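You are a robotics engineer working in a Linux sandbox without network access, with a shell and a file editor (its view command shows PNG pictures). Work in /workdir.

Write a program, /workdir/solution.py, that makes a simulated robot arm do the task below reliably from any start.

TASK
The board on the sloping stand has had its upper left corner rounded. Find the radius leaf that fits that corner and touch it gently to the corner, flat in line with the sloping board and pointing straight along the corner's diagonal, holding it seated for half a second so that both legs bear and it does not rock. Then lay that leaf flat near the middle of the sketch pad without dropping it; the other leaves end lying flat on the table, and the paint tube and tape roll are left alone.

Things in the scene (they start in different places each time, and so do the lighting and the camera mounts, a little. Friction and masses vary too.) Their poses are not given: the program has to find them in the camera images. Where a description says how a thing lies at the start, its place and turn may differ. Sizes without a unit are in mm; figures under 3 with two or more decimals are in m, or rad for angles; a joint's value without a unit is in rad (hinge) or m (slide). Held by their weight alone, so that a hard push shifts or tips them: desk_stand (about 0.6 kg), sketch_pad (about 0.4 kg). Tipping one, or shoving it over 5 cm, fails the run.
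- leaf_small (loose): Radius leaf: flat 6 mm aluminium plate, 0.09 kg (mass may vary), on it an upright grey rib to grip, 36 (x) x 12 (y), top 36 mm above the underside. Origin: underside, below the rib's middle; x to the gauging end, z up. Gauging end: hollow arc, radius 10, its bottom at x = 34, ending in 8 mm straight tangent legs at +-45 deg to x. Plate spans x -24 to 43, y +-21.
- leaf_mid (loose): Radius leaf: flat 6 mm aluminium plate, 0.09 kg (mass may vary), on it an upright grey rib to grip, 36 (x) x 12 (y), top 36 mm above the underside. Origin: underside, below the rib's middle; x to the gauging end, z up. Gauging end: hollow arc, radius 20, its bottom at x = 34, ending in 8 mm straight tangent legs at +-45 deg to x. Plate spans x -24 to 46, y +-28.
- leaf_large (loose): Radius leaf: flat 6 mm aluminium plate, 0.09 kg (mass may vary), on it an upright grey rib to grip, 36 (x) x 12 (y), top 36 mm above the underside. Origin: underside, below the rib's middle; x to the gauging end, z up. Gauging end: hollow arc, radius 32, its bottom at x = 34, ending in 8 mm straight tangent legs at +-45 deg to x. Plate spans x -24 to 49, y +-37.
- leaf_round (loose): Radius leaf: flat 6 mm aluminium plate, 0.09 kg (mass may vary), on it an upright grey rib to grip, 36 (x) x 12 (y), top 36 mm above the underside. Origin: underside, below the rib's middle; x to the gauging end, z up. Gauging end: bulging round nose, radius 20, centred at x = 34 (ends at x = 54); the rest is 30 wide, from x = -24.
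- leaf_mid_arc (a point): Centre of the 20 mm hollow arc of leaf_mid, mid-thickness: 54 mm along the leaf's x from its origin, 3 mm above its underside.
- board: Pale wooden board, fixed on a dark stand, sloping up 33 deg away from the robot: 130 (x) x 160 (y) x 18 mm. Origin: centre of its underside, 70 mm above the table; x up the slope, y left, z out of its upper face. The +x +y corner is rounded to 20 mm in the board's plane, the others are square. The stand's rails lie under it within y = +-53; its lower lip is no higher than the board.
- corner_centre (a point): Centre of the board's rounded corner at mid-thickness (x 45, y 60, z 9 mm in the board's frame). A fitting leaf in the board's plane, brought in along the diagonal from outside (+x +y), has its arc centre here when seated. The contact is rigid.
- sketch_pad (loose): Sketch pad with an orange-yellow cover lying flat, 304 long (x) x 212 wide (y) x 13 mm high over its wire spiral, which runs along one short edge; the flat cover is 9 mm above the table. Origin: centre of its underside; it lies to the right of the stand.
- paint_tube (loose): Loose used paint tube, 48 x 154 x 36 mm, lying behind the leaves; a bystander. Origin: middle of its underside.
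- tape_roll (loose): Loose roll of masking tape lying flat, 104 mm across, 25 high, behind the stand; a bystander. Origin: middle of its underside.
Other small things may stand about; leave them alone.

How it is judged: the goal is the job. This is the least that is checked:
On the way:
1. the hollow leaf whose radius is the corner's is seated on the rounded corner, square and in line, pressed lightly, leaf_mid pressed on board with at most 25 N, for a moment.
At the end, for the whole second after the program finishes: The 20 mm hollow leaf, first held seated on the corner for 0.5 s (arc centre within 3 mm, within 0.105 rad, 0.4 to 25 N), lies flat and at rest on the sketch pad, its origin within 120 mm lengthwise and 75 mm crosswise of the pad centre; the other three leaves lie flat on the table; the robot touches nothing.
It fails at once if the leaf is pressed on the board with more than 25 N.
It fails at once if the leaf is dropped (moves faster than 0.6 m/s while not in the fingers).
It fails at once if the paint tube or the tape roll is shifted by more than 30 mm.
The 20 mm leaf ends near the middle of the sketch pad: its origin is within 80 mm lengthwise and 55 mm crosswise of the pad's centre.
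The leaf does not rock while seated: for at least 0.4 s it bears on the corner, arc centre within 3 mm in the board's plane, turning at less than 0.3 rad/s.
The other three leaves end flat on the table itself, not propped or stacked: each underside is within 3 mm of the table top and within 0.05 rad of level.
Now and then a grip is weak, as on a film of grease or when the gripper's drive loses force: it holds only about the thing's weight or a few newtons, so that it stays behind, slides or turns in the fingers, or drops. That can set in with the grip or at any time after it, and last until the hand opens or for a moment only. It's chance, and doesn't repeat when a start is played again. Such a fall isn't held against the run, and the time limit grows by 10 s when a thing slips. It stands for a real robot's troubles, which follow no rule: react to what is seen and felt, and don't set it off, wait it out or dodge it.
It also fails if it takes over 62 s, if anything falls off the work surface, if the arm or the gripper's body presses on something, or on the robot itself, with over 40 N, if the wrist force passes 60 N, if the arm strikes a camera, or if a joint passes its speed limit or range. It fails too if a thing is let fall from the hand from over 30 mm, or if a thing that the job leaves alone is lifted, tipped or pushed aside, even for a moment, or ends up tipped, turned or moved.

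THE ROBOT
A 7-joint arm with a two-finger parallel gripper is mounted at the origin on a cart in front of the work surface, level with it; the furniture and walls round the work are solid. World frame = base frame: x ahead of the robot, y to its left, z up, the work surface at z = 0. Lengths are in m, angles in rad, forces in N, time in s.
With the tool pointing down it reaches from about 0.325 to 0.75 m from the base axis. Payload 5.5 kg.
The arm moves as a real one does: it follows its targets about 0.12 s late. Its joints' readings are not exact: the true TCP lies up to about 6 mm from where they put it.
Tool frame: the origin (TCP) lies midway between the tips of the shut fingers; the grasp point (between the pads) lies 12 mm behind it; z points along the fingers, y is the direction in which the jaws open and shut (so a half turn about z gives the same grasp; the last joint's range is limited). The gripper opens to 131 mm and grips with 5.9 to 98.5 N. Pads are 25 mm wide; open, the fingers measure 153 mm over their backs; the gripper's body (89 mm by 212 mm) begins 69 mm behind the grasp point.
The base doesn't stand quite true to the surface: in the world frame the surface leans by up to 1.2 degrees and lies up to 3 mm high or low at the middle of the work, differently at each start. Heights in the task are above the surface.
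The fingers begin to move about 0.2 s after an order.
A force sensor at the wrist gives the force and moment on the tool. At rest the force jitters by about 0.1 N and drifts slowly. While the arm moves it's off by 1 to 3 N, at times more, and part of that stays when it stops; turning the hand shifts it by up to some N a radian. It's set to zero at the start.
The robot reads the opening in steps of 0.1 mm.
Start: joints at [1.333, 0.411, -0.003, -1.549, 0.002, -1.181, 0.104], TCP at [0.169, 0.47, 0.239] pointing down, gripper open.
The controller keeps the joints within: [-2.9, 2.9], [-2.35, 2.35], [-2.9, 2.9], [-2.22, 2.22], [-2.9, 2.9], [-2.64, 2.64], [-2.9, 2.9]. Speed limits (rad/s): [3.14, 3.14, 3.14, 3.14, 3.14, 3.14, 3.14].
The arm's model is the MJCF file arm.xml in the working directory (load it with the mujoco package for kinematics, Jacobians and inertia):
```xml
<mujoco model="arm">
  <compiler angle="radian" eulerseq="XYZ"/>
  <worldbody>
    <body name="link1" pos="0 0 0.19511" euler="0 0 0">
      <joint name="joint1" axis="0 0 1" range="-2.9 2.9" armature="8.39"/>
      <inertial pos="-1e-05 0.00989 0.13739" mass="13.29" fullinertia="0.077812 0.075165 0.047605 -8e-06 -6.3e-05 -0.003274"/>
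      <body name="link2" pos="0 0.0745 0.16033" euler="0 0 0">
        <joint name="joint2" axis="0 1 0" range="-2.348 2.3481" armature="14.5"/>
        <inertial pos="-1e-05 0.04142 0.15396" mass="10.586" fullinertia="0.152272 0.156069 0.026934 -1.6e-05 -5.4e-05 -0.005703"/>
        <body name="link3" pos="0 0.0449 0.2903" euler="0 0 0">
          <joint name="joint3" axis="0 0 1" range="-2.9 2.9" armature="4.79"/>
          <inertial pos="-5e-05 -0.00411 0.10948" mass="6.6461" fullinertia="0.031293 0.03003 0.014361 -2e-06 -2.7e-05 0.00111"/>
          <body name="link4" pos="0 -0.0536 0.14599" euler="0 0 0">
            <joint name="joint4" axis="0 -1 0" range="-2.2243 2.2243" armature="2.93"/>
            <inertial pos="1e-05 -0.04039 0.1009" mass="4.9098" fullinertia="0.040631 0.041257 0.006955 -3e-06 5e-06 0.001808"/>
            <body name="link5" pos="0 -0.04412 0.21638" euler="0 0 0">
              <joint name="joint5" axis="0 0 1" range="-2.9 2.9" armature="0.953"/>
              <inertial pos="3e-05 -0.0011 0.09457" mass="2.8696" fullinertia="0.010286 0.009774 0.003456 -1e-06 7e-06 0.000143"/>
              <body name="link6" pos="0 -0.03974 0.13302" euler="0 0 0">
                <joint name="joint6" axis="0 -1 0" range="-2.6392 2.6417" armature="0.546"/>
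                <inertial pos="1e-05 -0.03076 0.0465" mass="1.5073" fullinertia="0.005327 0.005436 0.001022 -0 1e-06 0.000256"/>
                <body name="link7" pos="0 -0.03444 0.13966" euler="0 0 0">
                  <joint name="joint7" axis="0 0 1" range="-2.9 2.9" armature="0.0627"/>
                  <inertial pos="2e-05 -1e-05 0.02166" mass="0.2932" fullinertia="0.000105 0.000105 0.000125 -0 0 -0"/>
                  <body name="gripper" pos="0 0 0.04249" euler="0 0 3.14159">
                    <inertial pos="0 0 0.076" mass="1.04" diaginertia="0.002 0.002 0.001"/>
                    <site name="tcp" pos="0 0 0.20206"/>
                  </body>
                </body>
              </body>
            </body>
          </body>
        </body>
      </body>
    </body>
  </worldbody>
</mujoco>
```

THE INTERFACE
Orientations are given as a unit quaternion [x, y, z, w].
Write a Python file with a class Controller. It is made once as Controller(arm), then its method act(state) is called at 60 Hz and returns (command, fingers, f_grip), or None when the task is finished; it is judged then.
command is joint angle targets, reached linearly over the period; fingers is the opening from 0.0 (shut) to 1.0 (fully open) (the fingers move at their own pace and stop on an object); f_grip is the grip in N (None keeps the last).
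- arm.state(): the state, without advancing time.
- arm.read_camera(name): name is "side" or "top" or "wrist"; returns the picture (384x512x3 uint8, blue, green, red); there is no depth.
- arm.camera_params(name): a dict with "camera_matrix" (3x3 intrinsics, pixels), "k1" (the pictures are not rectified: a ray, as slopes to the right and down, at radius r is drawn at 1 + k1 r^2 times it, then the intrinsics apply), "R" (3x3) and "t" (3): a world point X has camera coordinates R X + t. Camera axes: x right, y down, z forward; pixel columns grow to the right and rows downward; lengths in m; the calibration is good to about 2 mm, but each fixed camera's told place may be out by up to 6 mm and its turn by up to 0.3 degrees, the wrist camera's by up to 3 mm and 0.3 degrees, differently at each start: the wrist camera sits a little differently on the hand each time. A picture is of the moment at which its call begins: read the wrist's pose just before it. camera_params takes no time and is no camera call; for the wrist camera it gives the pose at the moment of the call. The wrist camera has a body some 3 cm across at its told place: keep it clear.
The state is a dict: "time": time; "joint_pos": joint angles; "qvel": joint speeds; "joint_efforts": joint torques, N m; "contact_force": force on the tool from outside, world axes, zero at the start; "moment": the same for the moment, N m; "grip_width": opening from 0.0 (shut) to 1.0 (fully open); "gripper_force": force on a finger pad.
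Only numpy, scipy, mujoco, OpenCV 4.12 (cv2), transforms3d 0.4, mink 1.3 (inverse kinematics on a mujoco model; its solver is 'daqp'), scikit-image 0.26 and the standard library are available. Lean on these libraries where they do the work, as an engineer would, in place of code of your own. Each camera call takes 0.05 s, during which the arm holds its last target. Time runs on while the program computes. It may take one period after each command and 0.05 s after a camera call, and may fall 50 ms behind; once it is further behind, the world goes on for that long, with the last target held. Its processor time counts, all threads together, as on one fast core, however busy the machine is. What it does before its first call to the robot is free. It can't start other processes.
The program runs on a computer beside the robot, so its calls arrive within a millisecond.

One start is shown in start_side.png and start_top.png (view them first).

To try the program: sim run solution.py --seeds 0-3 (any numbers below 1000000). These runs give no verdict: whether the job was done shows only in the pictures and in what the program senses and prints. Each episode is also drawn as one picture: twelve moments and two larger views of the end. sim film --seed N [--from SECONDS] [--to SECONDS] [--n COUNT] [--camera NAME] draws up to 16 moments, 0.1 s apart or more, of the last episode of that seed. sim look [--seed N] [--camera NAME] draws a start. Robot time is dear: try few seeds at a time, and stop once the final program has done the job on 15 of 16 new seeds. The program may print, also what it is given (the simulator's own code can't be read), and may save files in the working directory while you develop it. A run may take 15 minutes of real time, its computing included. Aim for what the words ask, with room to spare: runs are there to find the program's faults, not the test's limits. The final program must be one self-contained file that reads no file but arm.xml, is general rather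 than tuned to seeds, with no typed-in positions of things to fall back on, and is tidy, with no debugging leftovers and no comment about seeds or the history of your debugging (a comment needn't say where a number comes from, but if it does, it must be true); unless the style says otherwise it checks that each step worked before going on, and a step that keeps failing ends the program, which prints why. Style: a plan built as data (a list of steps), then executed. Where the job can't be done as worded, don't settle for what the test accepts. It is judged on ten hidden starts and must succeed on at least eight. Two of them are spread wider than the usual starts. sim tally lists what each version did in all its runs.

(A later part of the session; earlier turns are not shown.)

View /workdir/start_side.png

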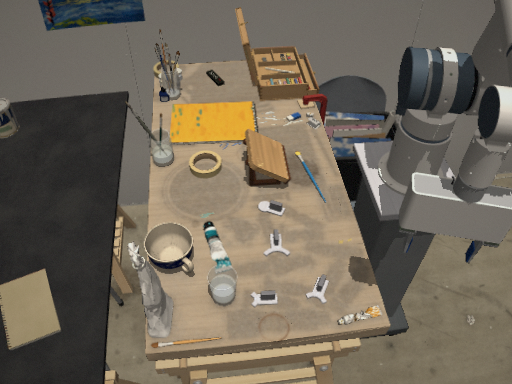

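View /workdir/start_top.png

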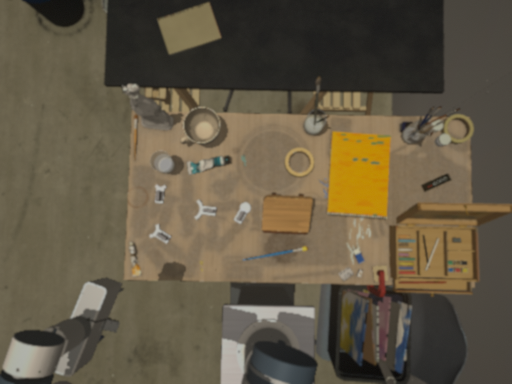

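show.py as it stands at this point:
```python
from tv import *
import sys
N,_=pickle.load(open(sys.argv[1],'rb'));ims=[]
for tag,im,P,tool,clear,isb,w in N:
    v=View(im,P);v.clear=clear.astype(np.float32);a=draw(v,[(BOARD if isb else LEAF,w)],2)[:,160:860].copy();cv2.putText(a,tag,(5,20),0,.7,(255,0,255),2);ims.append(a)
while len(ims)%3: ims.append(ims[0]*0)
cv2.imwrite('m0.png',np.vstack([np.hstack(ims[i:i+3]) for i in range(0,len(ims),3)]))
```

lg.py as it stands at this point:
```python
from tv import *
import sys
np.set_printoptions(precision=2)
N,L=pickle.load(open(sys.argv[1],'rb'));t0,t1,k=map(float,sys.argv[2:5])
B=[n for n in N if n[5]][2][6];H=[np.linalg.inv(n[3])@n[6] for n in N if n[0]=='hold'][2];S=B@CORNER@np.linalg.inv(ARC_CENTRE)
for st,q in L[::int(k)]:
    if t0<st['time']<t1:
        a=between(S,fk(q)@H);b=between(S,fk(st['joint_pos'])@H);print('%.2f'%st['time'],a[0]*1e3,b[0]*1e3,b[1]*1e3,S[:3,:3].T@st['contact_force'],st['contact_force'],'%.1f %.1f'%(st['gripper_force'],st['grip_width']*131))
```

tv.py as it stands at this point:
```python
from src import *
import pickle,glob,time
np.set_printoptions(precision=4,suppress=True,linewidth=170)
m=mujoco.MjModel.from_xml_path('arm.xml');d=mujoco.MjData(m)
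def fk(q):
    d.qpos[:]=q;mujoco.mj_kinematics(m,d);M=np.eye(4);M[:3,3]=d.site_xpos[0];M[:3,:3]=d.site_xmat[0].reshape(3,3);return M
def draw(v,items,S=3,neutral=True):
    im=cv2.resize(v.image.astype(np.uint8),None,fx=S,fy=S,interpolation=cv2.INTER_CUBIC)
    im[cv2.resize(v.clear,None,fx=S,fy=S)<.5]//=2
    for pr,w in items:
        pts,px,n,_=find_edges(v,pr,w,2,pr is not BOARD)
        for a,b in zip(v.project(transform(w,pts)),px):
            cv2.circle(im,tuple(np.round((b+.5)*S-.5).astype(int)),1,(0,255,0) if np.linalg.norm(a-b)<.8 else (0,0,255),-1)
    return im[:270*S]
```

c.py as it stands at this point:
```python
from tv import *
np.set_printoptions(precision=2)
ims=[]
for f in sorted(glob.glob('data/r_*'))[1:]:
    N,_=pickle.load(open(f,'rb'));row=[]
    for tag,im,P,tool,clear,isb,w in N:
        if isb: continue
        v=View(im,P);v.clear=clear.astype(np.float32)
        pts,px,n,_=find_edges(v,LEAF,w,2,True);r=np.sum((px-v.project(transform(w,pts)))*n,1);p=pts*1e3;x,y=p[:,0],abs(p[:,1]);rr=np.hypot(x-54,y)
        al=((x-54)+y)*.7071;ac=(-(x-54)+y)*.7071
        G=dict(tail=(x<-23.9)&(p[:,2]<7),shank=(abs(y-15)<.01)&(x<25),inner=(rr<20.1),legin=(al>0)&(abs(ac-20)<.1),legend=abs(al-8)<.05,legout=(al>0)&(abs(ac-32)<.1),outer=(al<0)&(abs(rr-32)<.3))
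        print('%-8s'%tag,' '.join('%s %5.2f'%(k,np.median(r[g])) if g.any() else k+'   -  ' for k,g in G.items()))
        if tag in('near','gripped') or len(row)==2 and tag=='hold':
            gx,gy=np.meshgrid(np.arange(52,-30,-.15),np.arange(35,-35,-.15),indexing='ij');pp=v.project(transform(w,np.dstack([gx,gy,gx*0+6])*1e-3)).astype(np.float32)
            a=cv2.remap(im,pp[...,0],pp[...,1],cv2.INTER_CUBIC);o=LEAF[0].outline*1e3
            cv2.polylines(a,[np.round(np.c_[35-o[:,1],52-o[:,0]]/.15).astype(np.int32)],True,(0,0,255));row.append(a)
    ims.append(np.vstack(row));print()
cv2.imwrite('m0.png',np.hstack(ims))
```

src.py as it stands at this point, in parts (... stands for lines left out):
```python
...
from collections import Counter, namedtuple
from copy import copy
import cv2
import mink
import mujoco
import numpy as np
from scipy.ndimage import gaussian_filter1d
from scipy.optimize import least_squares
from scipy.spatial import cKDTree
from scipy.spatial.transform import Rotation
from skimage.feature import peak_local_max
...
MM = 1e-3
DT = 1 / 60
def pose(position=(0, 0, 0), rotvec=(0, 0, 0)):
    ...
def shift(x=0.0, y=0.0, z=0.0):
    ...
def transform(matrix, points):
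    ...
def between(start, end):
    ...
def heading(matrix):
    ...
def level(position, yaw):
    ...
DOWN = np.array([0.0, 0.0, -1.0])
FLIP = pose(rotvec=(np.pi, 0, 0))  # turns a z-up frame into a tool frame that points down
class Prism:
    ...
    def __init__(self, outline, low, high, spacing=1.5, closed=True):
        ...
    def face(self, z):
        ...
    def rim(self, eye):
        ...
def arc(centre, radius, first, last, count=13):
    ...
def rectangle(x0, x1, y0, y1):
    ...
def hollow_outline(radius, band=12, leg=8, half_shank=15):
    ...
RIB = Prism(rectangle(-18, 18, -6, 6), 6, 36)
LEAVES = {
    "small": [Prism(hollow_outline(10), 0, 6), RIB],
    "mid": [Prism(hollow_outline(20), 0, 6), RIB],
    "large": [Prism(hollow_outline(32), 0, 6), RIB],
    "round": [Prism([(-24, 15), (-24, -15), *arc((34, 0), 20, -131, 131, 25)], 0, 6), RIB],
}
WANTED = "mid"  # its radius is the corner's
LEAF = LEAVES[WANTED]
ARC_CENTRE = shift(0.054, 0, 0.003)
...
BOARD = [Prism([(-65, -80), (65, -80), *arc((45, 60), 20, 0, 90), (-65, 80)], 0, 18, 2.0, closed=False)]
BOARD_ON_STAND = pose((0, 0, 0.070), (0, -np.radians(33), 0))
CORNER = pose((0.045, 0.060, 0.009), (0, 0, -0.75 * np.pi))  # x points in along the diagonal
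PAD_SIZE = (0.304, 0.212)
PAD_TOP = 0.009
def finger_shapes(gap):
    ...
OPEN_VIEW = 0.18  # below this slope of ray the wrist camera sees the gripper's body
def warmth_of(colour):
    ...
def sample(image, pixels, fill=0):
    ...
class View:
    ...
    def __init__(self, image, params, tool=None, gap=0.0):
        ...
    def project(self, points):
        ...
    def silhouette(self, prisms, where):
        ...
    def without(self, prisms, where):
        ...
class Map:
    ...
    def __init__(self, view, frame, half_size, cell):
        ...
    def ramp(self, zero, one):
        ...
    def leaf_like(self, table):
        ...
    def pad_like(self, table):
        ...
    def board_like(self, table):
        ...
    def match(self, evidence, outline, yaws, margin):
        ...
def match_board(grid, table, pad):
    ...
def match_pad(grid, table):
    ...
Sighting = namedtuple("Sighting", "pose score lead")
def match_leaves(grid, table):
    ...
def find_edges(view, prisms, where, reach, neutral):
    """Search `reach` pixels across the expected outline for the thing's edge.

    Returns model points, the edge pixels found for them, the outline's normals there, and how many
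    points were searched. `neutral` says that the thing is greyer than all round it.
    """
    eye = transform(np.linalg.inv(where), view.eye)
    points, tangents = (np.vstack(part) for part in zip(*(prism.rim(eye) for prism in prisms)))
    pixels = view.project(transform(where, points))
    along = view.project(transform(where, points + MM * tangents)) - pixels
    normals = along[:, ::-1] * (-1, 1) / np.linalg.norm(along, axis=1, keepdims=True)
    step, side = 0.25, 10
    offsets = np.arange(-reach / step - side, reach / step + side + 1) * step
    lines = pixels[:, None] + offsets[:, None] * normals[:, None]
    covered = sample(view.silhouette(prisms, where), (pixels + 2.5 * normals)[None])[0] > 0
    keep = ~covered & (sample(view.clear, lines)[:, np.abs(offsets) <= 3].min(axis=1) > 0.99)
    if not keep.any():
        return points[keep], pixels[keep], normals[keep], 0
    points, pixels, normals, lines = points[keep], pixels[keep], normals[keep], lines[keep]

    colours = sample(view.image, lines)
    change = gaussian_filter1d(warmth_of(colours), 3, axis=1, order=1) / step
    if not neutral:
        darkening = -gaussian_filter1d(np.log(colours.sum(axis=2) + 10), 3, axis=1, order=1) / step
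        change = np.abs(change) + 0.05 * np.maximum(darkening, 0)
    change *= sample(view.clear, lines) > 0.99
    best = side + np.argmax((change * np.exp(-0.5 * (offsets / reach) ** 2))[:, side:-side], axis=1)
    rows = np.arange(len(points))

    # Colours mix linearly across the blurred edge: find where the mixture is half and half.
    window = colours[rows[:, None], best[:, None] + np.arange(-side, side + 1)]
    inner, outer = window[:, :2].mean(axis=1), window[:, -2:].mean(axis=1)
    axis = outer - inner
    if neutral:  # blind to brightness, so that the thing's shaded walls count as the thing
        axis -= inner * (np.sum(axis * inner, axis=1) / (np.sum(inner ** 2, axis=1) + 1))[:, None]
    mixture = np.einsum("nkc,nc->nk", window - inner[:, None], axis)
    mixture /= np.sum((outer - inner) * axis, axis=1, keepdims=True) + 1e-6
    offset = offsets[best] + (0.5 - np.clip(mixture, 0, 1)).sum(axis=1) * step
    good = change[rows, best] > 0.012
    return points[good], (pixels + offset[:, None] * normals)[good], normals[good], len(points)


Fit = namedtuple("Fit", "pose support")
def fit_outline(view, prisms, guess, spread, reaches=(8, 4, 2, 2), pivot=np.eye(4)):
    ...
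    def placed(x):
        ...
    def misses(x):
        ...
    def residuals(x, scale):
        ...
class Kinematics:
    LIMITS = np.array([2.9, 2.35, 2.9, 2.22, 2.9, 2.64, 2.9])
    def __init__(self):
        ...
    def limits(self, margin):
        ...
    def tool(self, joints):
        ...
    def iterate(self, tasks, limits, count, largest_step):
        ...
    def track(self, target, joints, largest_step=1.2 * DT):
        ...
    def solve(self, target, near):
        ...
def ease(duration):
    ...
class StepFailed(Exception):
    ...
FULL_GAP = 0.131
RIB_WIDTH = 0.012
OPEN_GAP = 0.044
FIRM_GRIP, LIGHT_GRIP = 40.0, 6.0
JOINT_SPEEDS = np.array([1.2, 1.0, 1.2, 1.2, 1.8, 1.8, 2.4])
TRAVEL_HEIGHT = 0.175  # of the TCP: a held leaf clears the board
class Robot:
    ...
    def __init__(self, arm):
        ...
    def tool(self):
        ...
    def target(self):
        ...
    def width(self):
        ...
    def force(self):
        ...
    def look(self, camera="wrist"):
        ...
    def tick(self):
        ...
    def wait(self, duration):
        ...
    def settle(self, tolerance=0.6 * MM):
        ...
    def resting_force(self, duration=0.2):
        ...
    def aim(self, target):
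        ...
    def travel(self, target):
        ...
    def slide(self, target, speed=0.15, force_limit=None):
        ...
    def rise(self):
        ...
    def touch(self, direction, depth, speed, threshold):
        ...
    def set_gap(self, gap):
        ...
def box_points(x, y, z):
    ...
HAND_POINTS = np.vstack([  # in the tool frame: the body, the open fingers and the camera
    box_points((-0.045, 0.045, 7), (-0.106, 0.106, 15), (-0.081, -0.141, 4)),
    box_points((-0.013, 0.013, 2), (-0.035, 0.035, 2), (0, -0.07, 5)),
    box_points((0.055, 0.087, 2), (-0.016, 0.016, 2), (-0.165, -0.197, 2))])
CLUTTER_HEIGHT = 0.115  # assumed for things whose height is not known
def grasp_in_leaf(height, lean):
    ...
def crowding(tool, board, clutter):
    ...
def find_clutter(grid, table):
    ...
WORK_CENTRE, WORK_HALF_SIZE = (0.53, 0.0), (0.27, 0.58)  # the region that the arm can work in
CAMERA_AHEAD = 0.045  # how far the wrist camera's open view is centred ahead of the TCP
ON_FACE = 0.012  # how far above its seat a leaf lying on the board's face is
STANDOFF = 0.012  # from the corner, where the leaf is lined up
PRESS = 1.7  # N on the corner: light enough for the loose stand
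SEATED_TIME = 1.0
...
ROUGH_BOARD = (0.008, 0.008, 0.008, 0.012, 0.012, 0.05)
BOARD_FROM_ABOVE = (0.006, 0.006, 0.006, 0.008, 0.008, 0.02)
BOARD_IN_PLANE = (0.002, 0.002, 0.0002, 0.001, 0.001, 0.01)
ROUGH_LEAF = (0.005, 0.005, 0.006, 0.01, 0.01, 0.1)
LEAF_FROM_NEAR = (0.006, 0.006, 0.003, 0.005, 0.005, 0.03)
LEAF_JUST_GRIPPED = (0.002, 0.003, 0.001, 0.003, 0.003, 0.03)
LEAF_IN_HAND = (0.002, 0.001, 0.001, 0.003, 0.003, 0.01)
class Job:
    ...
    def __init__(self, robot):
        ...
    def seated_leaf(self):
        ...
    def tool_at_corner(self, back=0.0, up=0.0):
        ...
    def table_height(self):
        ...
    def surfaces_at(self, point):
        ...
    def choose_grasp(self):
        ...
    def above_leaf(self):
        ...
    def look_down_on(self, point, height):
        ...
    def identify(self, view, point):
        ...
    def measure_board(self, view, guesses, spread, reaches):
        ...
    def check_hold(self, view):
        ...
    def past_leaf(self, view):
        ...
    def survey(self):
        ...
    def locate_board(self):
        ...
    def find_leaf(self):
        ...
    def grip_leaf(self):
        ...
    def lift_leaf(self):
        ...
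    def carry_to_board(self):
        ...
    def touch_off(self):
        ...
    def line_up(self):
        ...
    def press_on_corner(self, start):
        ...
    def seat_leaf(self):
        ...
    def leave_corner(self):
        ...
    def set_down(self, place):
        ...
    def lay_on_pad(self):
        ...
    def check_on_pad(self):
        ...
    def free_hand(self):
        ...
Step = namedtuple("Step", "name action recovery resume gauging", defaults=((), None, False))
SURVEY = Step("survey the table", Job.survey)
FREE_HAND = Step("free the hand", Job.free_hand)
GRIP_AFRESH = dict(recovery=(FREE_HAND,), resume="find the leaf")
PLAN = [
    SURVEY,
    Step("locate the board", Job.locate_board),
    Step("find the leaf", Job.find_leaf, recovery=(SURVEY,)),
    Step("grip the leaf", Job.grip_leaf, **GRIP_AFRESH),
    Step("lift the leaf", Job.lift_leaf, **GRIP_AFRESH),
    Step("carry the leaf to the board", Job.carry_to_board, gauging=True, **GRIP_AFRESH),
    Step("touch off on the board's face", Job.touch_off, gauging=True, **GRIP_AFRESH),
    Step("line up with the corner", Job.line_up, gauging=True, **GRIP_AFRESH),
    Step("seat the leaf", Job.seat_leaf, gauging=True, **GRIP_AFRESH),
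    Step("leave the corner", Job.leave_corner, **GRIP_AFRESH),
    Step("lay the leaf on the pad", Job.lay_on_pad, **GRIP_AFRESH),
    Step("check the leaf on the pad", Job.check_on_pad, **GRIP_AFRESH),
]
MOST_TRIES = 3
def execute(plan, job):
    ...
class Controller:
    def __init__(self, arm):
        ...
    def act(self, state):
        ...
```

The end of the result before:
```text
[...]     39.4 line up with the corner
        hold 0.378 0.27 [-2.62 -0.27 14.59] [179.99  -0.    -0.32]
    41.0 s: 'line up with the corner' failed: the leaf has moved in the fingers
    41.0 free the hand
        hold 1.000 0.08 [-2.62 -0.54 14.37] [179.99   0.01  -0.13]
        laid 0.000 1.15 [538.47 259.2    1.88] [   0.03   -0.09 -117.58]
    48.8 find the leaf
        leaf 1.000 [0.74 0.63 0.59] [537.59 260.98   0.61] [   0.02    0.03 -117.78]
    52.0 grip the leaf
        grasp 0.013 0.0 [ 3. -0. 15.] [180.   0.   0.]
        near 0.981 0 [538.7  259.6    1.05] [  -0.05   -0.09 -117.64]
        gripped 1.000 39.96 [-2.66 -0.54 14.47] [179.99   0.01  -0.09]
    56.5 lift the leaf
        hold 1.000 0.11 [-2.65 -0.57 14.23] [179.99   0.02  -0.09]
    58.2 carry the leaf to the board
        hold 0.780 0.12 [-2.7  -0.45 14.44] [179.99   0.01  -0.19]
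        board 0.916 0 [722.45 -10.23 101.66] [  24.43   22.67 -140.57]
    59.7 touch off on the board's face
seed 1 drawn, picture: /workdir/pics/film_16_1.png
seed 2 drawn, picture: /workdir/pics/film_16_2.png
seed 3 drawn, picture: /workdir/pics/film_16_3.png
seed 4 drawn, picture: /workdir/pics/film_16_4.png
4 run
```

```bash
cd /workdir; python show.py data/r_1799217971595375866.pkl; python lg.py data/r_1799217971595375866.pkl 13 17.2 8;echo;  python lg.py data/r_1799217971595375866.pkl 40.6 42.6 5; sim film --seed 4 --from 15 --to 17 --n 4 --camera wrist
```

View /workdir/m0.png

```text
13.05 [11.77 -0.14 21.26] [12.48 -0.04 21.26] [-1.28 -6.17 -2.32] [ 0.73 -0.13 -0.61] [-0.16 -0.43 -0.84] 13.4 11.9
13.18 [11.77 -0.14 21.26] [12.17  0.01 21.27] [-1.15 -5.59 -2.33] [ 0.91 -0.19 -0.47] [-0.38 -0.52 -0.82] 13.4 11.9
13.32 [11.77 -0.14 21.08] [12.05 -0.14 21.25] [-1.35 -5.42 -2.19] [ 0.97 -0.18 -0.28] [-0.52 -0.57 -0.68] 13.4 11.9
13.45 [11.78 -0.14 20.62] [11.84 -0.39 21.18] [-1.64 -5.08 -2.03] [ 0.88 -0.24 -0.47] [-0.39 -0.46 -0.83] 13.4 11.9
13.58 [11.78 -0.14 20.15] [10.9  -0.16 21.01] [-1.36 -3.43 -2.31] [ 0.8  -0.43 -0.63] [-0.37 -0.27 -1.01] 13.4 11.9
13.72 [11.78 -0.14 19.68] [11.44 -0.16 20.3 ] [-1.41 -4.42 -2.46] [ 1.03 -0.31 -0.43] [-0.54 -0.51 -0.89] 13.4 11.9
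13.85 [11.78 -0.14 19.22] [11.65 -0.15 19.68] [-1.39 -4.8  -2.58] [ 0.93 -0.07 -0.33] [-0.4  -0.62 -0.67] 13.4 11.9
13.98 [11.78 -0.14 18.75] [11.71 -0.13 19.19] [-1.37 -4.91 -2.7 ] [ 0.76 -0.38 -0.18] [-0.56 -0.27 -0.6 ] 13.4 11.9
14.12 [11.79 -0.14 18.28] [11.79 -0.13 18.72] [-1.37 -5.02 -2.91] [ 0.63 -0.4  -0.23] [-0.47 -0.16 -0.6 ] 13.4 11.9
14.25 [11.79 -0.14 17.82] [11.76 -0.12 18.26] [-1.36 -4.97 -3.02] [ 0.58 -0.35  0.  ] [-0.54 -0.16 -0.37] 13.4 11.9
14.38 [11.79 -0.15 17.35] [11.72 -0.13 17.79] [-1.36 -4.88 -3.29] [ 0.46 -0.18  0.1 ] [-0.44 -0.2  -0.17] 13.4 11.9
14.52 [11.79 -0.15 16.88] [11.75 -0.14 17.33] [-1.36 -4.86 -3.82] [ 0.64 -0.23  0.15] [-0.6  -0.29 -0.22] 13.4 11.9
14.65 [11.79 -0.15 16.42] [11.81 -0.15 16.84] [-1.38 -4.99 -3.87] [ 0.77 -0.13  0.15] [-0.61 -0.45 -0.23] 13.4 11.9
14.78 [11.8  -0.15 15.95] [11.78 -0.13 16.37] [-1.35 -4.92 -3.61] [ 0.7  -0.31  0.2 ] [-0.71 -0.28 -0.23] 13.4 11.9
14.92 [11.8  -0.15 15.48] [11.76 -0.17 15.92] [-1.4  -4.89 -3.2 ] [ 0.85 -0.26  0.3 ] [-0.82 -0.41 -0.19] 13.4 11.9
15.05 [11.8  -0.15 15.02] [11.8  -0.18 15.43] [-1.41 -4.95 -3.4 ] [ 0.9  -0.2   0.36] [-0.85 -0.5  -0.14] 13.4 11.9
15.18 [11.8  -0.15 14.55] [11.79 -0.13 14.99] [-1.37 -4.92 -3.01] [ 0.38 -0.22  0.44] [-0.6  -0.12  0.13] 13.4 11.9
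15.32 [11.81 -0.15 14.08] [11.78 -0.15 14.51] [-1.39 -4.93 -3.1 ] [ 0.53 -0.34  0.37] [-0.72 -0.14 -0.03] 13.4 11.9
15.45 [11.81 -0.15 13.62] [11.76 -0.18 14.04] [-1.42 -4.9  -3.08] [ 0.51 -0.25  0.56] [-0.76 -0.18  0.17] 13.4 11.9
15.58 [11.81 -0.15 13.15] [11.77 -0.2  13.58] [-1.43 -4.93 -2.84] [ 0.33 -0.33  0.38] [-0.6   0.01  0.05] 13.4 11.9
15.72 [11.81 -0.15 12.68] [11.78 -0.13 13.11] [-1.34 -4.93 -3.06] [0.32 0.04 0.29] [-0.33 -0.25  0.14] 13.4 11.9
15.85 [11.81 -0.15 12.22] [11.78 -0.17 12.65] [-1.4  -4.92 -3.15] [ 0.28 -0.13  0.46] [-0.5  -0.11  0.22] 13.4 11.9
15.98 [11.82 -0.15 11.75] [11.79 -0.14 12.18] [-1.36 -4.93 -2.85] [0.32 0.26 0.43] [-0.28 -0.41  0.34] 13.4 11.9
16.12 [11.82 -0.15 11.28] [11.75 -0.15 11.71] [-1.36 -4.87 -2.91] [ 0.31 -0.23  0.56] [-0.63 -0.06  0.25] 13.4 11.9
16.25 [11.82 -0.15 10.82] [11.78 -0.17 11.24] [-1.4  -4.93 -3.04] [0.11 0.05 0.72] [-0.44 -0.11  0.58] 13.4 11.9
16.38 [11.82 -0.16 10.35] [11.77 -0.16 10.76] [-1.38 -4.89 -2.71] [ 0.15 -0.04  0.57] [-0.43 -0.08  0.4 ] 13.4 11.9
16.52 [11.82 -0.15 10.91] [11.89 -0.19 10.43] [-1.44 -5.1  -2.83] [ 0.34 -0.1   0.51] [-0.55 -0.17  0.25] 13.4 11.9
16.65 [11.81 -0.15 12.69] [11.87 -0.17 10.47] [-1.42 -5.07 -2.88] [ 0.36 -0.09  0.54] [-0.57 -0.19  0.27] 13.4 11.9
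16.78 [11.8  -0.15 14.89] [11.82 -0.3  10.51] [-1.48 -5.08 -2.52] [ 0.49  0.51 -0.01] [ 0.02 -0.71  0.01] 13.4 11.9
16.92 [11.8  -0.15 15.64] [10.64 -2.32 12.07] [-4.12 -4.76 -0.05] [ 0.09 -1.19 -0.25] [-0.61  0.78 -0.72] 13.4 11.9
17.05 [11.04 -0.15 15.64] [10.08 -0.37 14.49] [-1.58 -3.   -1.14] [ 0.21 -0.01 -0.07] [-0.09 -0.14 -0.15] 13.4 11.9
17.18 [ 6.59 -0.15 15.62] [11.15 -0.75 15.16] [-2.26 -5.75 -2.35] [ 0.   -0.21 -0.97] [ 0.42  0.14 -0.89] 13.4 11.9

40.67 [11.95 -0.2  21.81] [13.28 -0.11 21.93] [-0.09 -2.86 -2.35] [ 0.76 -0.11 -0.35] [-0.31 -0.47 -0.63] 40.0 11.8
40.76 [11.95 -0.2  21.81] [12.51 -0.01 21.84] [ 0.12 -1.59 -2.43] [ 0.81 -0.29  0.1 ] [-0.71 -0.37 -0.35] 40.0 11.8
40.84 [11.95 -0.2  21.81] [12.45  0.07 21.79] [ 0.25 -1.46 -2.44] [ 0.47 -0.19 -0.17] [-0.29 -0.2  -0.4 ] 40.0 11.8
40.92 [11.95 -0.2  21.81] [12.31  0.09 21.85] [ 0.28 -1.21 -2.41] [ 0.43 -0.27 -0.31] [-0.24 -0.12 -0.54] 40.0 11.8
41.01 [11.95 -0.2  21.63] [12.48  0.01 21.81] [ 0.19 -1.53 -2.4 ] [ 0.85 -0.34 -0.28] [-0.54 -0.37 -0.7 ] 40.0 11.8
41.09 [11.95 -0.2  21.34] [12.3  -0.1  21.77] [ 0.   -1.24 -2.38] [ 0.81 -0.29 -0.  ] [-0.64 -0.37 -0.44] 40.0 11.8
41.17 [11.95 -0.2  21.05] [11.77 -0.68 21.59] [-0.64 -0.46 -1.86] [ 0.9  -0.25 -0.36] [-0.47 -0.47 -0.75] 40.0 11.8
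41.26 [11.95 -0.2  20.76] [10.97 -0.46 21.53] [-0.35  0.88 -2.  ] [ 0.5   0.   -0.35] [-0.09 -0.36 -0.49] 40.0 11.8
41.34 [11.95 -0.2  20.47] [11.13 -0.14 21.35] [-0.05  0.78 -2.5 ] [ 0.81  0.33 -0.05] [-0.25 -0.8  -0.22] 40.0 11.8
41.42 [11.95 -0.2  20.17] [11.55 -0.24 20.84] [-0.21 -0.02 -2.54] [ 1.16 -0.03 -0.5 ] [-0.42 -0.81 -0.88] 40.0 11.8
41.51 [11.95 -0.2  19.88] [11.78 -0.21 20.39] [-0.16 -0.43 -2.3 ] [ 0.81 -0.2  -0.24] [-0.46 -0.44 -0.6 ] 40.0 11.8
41.59 [11.95 -0.2  19.59] [11.84 -0.23 20.06] [-0.17 -0.56 -2.29] [ 0.48 -0.15 -0.39] [-0.15 -0.23 -0.57] 40.0 11.8
41.67 [11.95 -0.2  19.3 ] [11.85 -0.2  19.74] [-0.14 -0.6  -2.28] [ 0.71 -0.29 -0.45] [-0.33 -0.31 -0.77] 40.0 11.8
41.76 [11.95 -0.2  19.01] [11.91 -0.21 19.44] [-0.15 -0.66 -2.45] [ 0.84 -0.05 -0.35] [-0.32 -0.56 -0.63] 40.0 11.8
41.84 [11.95 -0.2  18.72] [11.91 -0.18 19.15] [-0.11 -0.68 -2.13] [ 0.78 -0.06 -0.3 ] [-0.32 -0.52 -0.58] 40.0 11.8
41.92 [11.95 -0.2  18.42] [11.97 -0.2  18.85] [-0.13 -0.75 -2.41] [ 0.55 -0.01 -0.28] [-0.17 -0.39 -0.45] 40.0 11.8
42.01 [11.95 -0.2  18.13] [11.97 -0.23 18.55] [-0.17 -0.72 -2.87] [ 0.59 -0.29  0.08] [-0.56 -0.21 -0.28] 40.0 11.8
42.09 [11.95 -0.2  18.45] [11.91 -0.1  18.36] [-0.   -0.58 -3.  ] [0.32 0.06 2.34] [-1.46 -0.25  1.84] 40.0 11.8
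42.17 [11.95 -0.2  18.83] [11.82 -0.05 18.32] [ 0.08 -0.41 -2.91] [0.5  0.29 1.51] [-0.97 -0.54  1.17] 40.0 11.8
42.26 [11.95 -0.2  19.91] [11.85 -0.07 18.3 ] [ 0.03 -0.47 -3.05] [0.54 0.16 2.13] [-1.42 -0.48  1.62] 40.0 11.8
42.34 [11.95 -0.2  21.38] [11.83 -0.09 18.31] [ 0.03 -0.44 -2.99] [0.47 0.04 2.04] [-1.39 -0.35  1.52] 40.0 11.8
42.42 [11.95 -0.2  22.68] [11.84 -0.32 18.35] [-0.17 -0.61 -2.53] [0.55 0.69 0.49] [-0.19 -0.87  0.47] 40.0 11.8
42.51 [11.95 -0.2  23.35] [11.56 -2.54 18.76] [-3.07 -1.66 -0.25] [ 1.34 -0.55 -0.89] [-0.61 -0.57 -1.48] 40.0 11.8
42.59 [11.95 -0.2  23.43] [10.3  -1.77 20.67] [-1.95  0.49 -0.02] [ 0.12 -0.24  0.11] [-0.27  0.09 -0.06] 40.0 11.8
picture: /workdir/pics/part_0_4.png
```

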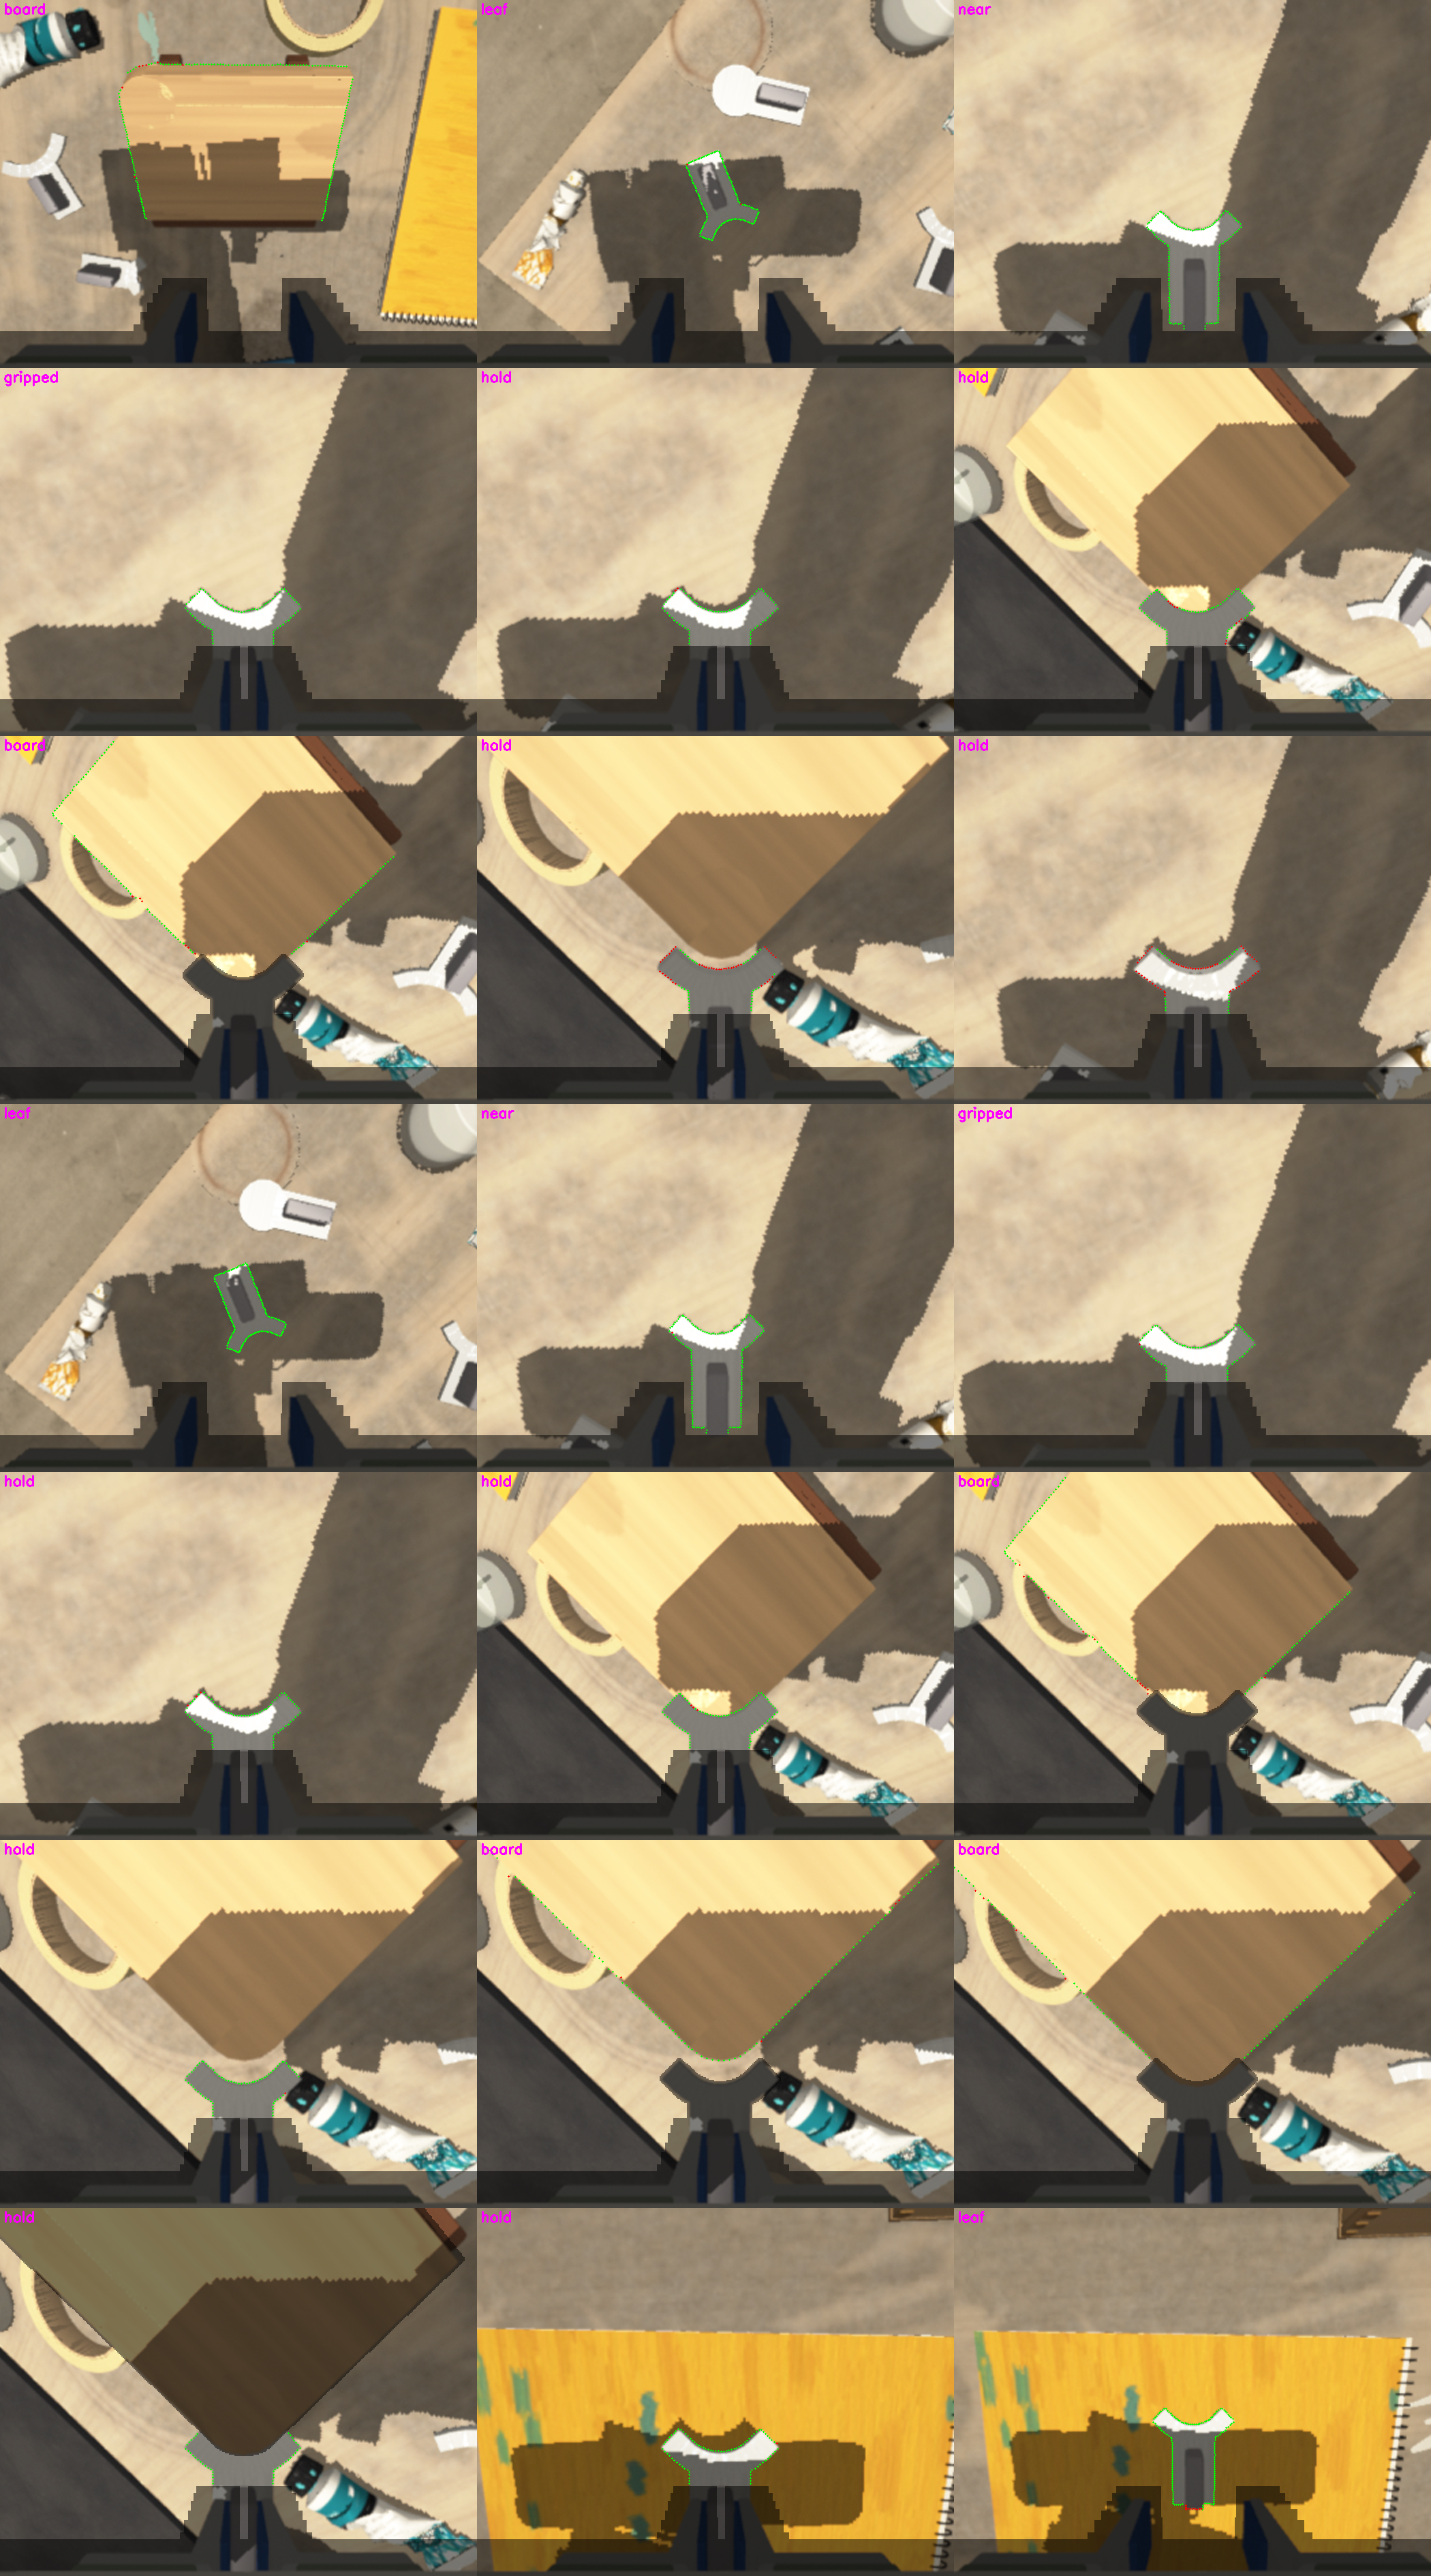

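```bash
cd /workdir; python lg.py data/r_1799217911703833001.pkl 20.7 22.6 4; python - <<'E'
s=open('src.py').read()
def rep(a,b):
    global s
    assert s.count(a)==1,(s.count(a),a); s=s.replace(a,b)
a=s.index("    change = gaussian_filter1d(warmth_of");b=s.index("    change *= sample")
s=s[:a]+'''    warming = gaussian_filter1d(warmth_of(colours), 3, axis=1, order=1) / step
    brightening = gaussian_filter1d(np.log(colours.sum(axis=2) + 10), 3, axis=1, order=1) / step
    change = (np.maximum(warming, 0) if neutral else np.abs(warming)) + 0.05 * np.abs(brightening)
'''+s[b:]
a=s.index("    if neutral:  # blind");b=s.index("    mixture = np.einsum")
s=s[:a]+'''    # Where the hues differ, ignore brightness, so that the thing's shaded walls count as the thing.
    by_hue = (np.abs(warmth_of(outer) - warmth_of(inner)) > 0.05) & (neutral or HUE)
    axis -= inner * (by_hue * np.sum(axis * inner, axis=1) / (np.sum(inner ** 2, axis=1) + 1))[:, None]
'''+s[b:]
s=s.replace("MM = 1e-3\n","MM = 1e-3\nHUE = True\n")
open('src.py','w').write(s)
E
cat > c.py <<'E'
from tv import *
import src
np.set_printoptions(precision=2)
for f in sorted(glob.glob('data/r_*'))[1:]:
    N,_=pickle.load(open(f,'rb'))
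    for hue in (False,True):
      src.HUE=hue;out=[]
      for tag,im,P,tool,clear,isb,w in N:
        if not isb: continue
        v=View(im,P);v.clear=clear.astype(np.float32)
        F=fit_outline(v,BOARD,w,BOARD_FROM_ABOVE if len(out)<2 else BOARD_IN_PLANE,(6,3,2),CORNER);out.append('%.2f %s'%(F.support,between(w@CORNER,F.pose@CORNER)[0]*1e3))
      print(hue,' | '.join(out))
E
python c.py
```

View /workdir/pics/part_0_4.png

```text
20.71 [-0.13  0.25 -0.  ] [-0.17  0.2  -0.01] [ 0.05  0.59 -0.32] [-1.65 -0.93 -0.09] [0.81 1.7  0.25] 40.0 11.8
20.77 [-0.14  0.25 -0.  ] [-0.17  0.22 -0.01] [ 0.08  0.58 -0.38] [-1.6  -1.07 -0.04] [0.67 1.79 0.22] 40.0 11.8
20.89 [-0.17  0.25 -0.  ] [-0.18  0.24 -0.01] [ 0.1   0.6  -0.35] [-1.58 -0.97  0.  ] [0.68 1.7  0.28] 40.0 11.8
20.96 [-0.3   0.25  0.  ] [-0.17  0.2  -0.02] [ 0.06  0.56 -0.22] [-1.63 -0.78 -0.04] [0.83 1.57 0.33] 40.0 11.8
21.02 [-0.56  0.26  0.  ] [-0.09  0.21 -0.01] [-0.02  0.29 -0.33] [-2.25 -0.83  0.13] [1.16 1.99 0.71] 40.0 11.8
21.09 [-0.94  0.27  0.  ] [ 0.23  0.13 -0.02] [-0.24 -0.45 -0.19] [-1.94 -0.79  0.01] [1.01 1.76 0.5 ] 40.0 11.8
21.16 [-1.4   0.28  0.  ] [ 0.54  0.01 -0.01] [-0.57 -1.22 -0.25] [-1.8  -0.67 -0.1 ] [1.03 1.58 0.39] 40.0 11.8
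21.23 [-1.88  0.3   0.  ] [ 0.9  -0.2  -0.01] [-1.03 -2.19 -0.14] [-1.73 -0.74  0.42] [0.67 1.63 0.78] 40.0 11.8
21.29 [-2.34  0.31  0.  ] [ 1.08 -0.36 -0.02] [-1.57 -3.26 -0.17] [-0.41 -0.07 -0.26] [ 0.4   0.27 -0.08] 40.0 11.8
21.36 [-2.72  0.32  0.  ] [ 0.48 -0.8  -0.06] [-2.46 -3.33 -0.37] [ 0.42 -1.15 -0.12] [-0.75  0.68 -0.7 ] 40.0 11.8
21.43 [-2.98  0.33  0.  ] [-0.95 -1.06 -0.03] [-2.94 -1.8  -1.36] [ 0.02 -0.98 -0.44] [-0.22  0.75 -0.74] 40.0 11.8
21.49 [-3.11  0.33  0.  ] [-2.03 -1.06 -0.01] [-3.08 -0.59 -2.19] [ 0.24 -0.62 -0.62] [-0.11  0.32 -0.84] 40.0 11.8
21.56 [-3.14  0.33  0.  ] [-2.73 -1.32  0.  ] [-3.47  0.06 -2.47] [ 0.29 -1.05 -0.45] [-0.43  0.65 -0.88] 40.0 11.8
21.62 [-3.21  0.33  0.  ] [-3.08 -1.21  0.01] [-3.38  0.44 -2.93] [ 0.31 -1.24 -0.48] [-0.52  0.8  -0.98] 40.0 11.8
21.69 [-3.87  0.33  0.  ] [-3.26 -0.55  0.2 ] [-2.51  0.77 -3.64] [ 0.37 -0.83 -0.04] [-0.61  0.46 -0.49] 40.0 11.8
21.76 [-5.44  0.33  0.  ] [-3.47  0.2   0.39] [-1.66  0.86 -4.73] [ 0.5  -0.69 -0.39] [-0.46  0.24 -0.79] 40.0 11.8
21.82 [-7.78  0.34  0.  ] [-4.11  0.59  0.33] [-1.12  0.38 -4.97] [ 0.64 -0.52 -0.56] [-0.39  0.01 -0.92] 40.0 11.8
21.89 [-10.45   0.34   0.  ] [-5.55  0.96  0.14] [-0.44 -0.25 -4.37] [ 0.56  0.21 -0.29] [-0.15 -0.52 -0.4 ] 40.0 11.8
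21.96 [-12.92   0.34   0.  ] [-8.04  0.8   0.01] [-0.25 -0.19 -3.32] [ 0.74 -0.42 -0.43] [-0.48 -0.12 -0.82] 40.0 11.8
22.02 [-14.71   0.34   0.  ] [-10.84   0.62  -0.07] [-0.1   0.07 -2.37] [ 0.33 -0.06 -0.2 ] [-0.16 -0.16 -0.33] 40.0 11.8
22.09 [-15.58   0.34   0.  ] [-13.33   0.45  -0.09] [ 0.01  0.39 -1.54] [ 0.   -0.27 -0.47] [ 0.13  0.18 -0.5 ] 40.0 11.8
22.16 [-15.74   0.34   0.  ] [-14.93   0.34  -0.11] [ 0.06  0.41 -1.07] [ 0.18 -0.75 -0.03] [-0.45  0.5  -0.38] 40.0 11.8
22.23 [-15.74   0.34   0.  ] [-15.55   0.32  -0.11] [ 0.12  0.17 -0.87] [ 0.   -0.85 -0.41] [-0.17  0.66 -0.66] 40.0 11.8
22.34 [-15.74   0.34   0.03] [-15.51   0.31  -0.04] [ 0.04 -0.32 -1.03] [ 0.22 -0.79 -0.41] [-0.29  0.48 -0.72] 40.0 11.8
22.41 [-15.74   0.34   0.31] [-15.46   0.33  -0.04] [ 0.04 -0.43 -1.  ] [ 0.32 -0.79 -0.31] [-0.42  0.43 -0.68] 40.0 11.8
22.48 [-15.74   0.34   1.05] [-15.47   0.34   0.02] [ 0.11 -0.47 -0.95] [ 0.26 -0.89 -0.36] [-0.39  0.54 -0.73] 40.0 11.8
22.54 [-15.74   0.34   2.34] [-15.32   0.38   0.26] [ 0.3  -0.86 -0.8 ] [ 0.43 -0.69 -0.47] [-0.36  0.27 -0.83] 40.0 11.8
False 0.98 [0.15 0.21 0.78] | 0.92 [ 0.   -0.03  0.32] | 0.91 [ 0.01 -0.    0.01] | 0.93 [ 0.01 -0.   -0.  ]
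True 0.99 [0.15 0.37 1.44] | 0.95 [-0.04  0.24  0.7 ] | 0.95 [-0.06 -0.09  0.01] | 0.93 [-0.09 -0.1   0.  ]
False 1.00 [ 0.02 -0.01  0.03] | 0.99 [0.04 0.01 0.2 ] | 0.98 [-0.    0.    0.01] | 0.99 [-0. -0.  0.]
True 0.99 [-0.08  0.28  0.76] | 0.98 [-0.06 -0.    0.42] | 0.99 [ 0.21 -0.06  0.01] | 0.99 [ 0.25 -0.1  -0.  ]
False 1.00 [-0.01 -0.3  -0.81] | 0.95 [-0.03 -0.01 -0.15] | 0.98 [-0.   -0.    0.01] | 0.97 [ 0.01 -0.01 -0.  ]
True 0.97 [ 0.04 -0.45 -0.45] | 0.99 [-0.03 -0.01 -0.03] | 0.98 [-0.02 -0.11  0.01] | 0.99 [-0.02 -0.1   0.  ]
False 1.00 [ 4.38 -4.38  0.42] | 0.99 [ 0.04 -0.02  0.31] | 0.98 [ 0.01 -0.    0.  ] | 0.96 [-0.  0.  0.]
True 1.00 [ 4.29 -4.36  0.76] | 0.99 [ 0.05 -0.11  0.44] | 0.98 [-0.06 -0.06  0.01] | 0.99 [-0.14 -0.04  0.  ]
False 0.99 [0.01 0.03 0.05] | 0.97 [0.03 0.01 0.16] | 0.98 [0.01 0.   0.  ] | 1.00 [ 0.    0.01 -0.  ]
True 1.00 [-0.1  -0.03  0.38] | 0.98 [ 0.05 -0.06  0.39] | 0.98 [-0.06  0.07  0.01] | 0.99 [-0.16 -0.02  0.  ]
False 0.99 [ 0.03 -0.01  0.01] | 0.98 [0.04 0.02 0.16] | 0.99 [0.   0.   0.01] | 0.98 [ 0.  0. -0.]
True 0.99 [-0.07  0.29  0.75] | 0.98 [-0.01 -0.13  0.46] | 0.99 [ 0.2  -0.05  0.  ] | 1.00 [ 0.25 -0.11 -0.  ]
False 0.99 [0.16 0.22 0.74] | 0.89 [-0.01 -0.02  0.21] | 0.89 [0. 0. 0.] | 0.92 [ 0.02 -0.   -0.  ] | 0.96 [ 0.01 -0.   -0.  ]
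True 0.99 [0.18 0.39 1.36] | 0.92 [ 0.07 -0.01  0.65] | 0.93 [0.07 0.15 0.03] | 0.94 [-0.03 -0.07  0.  ] | 0.94 [-0.09 -0.13  0.  ]
```

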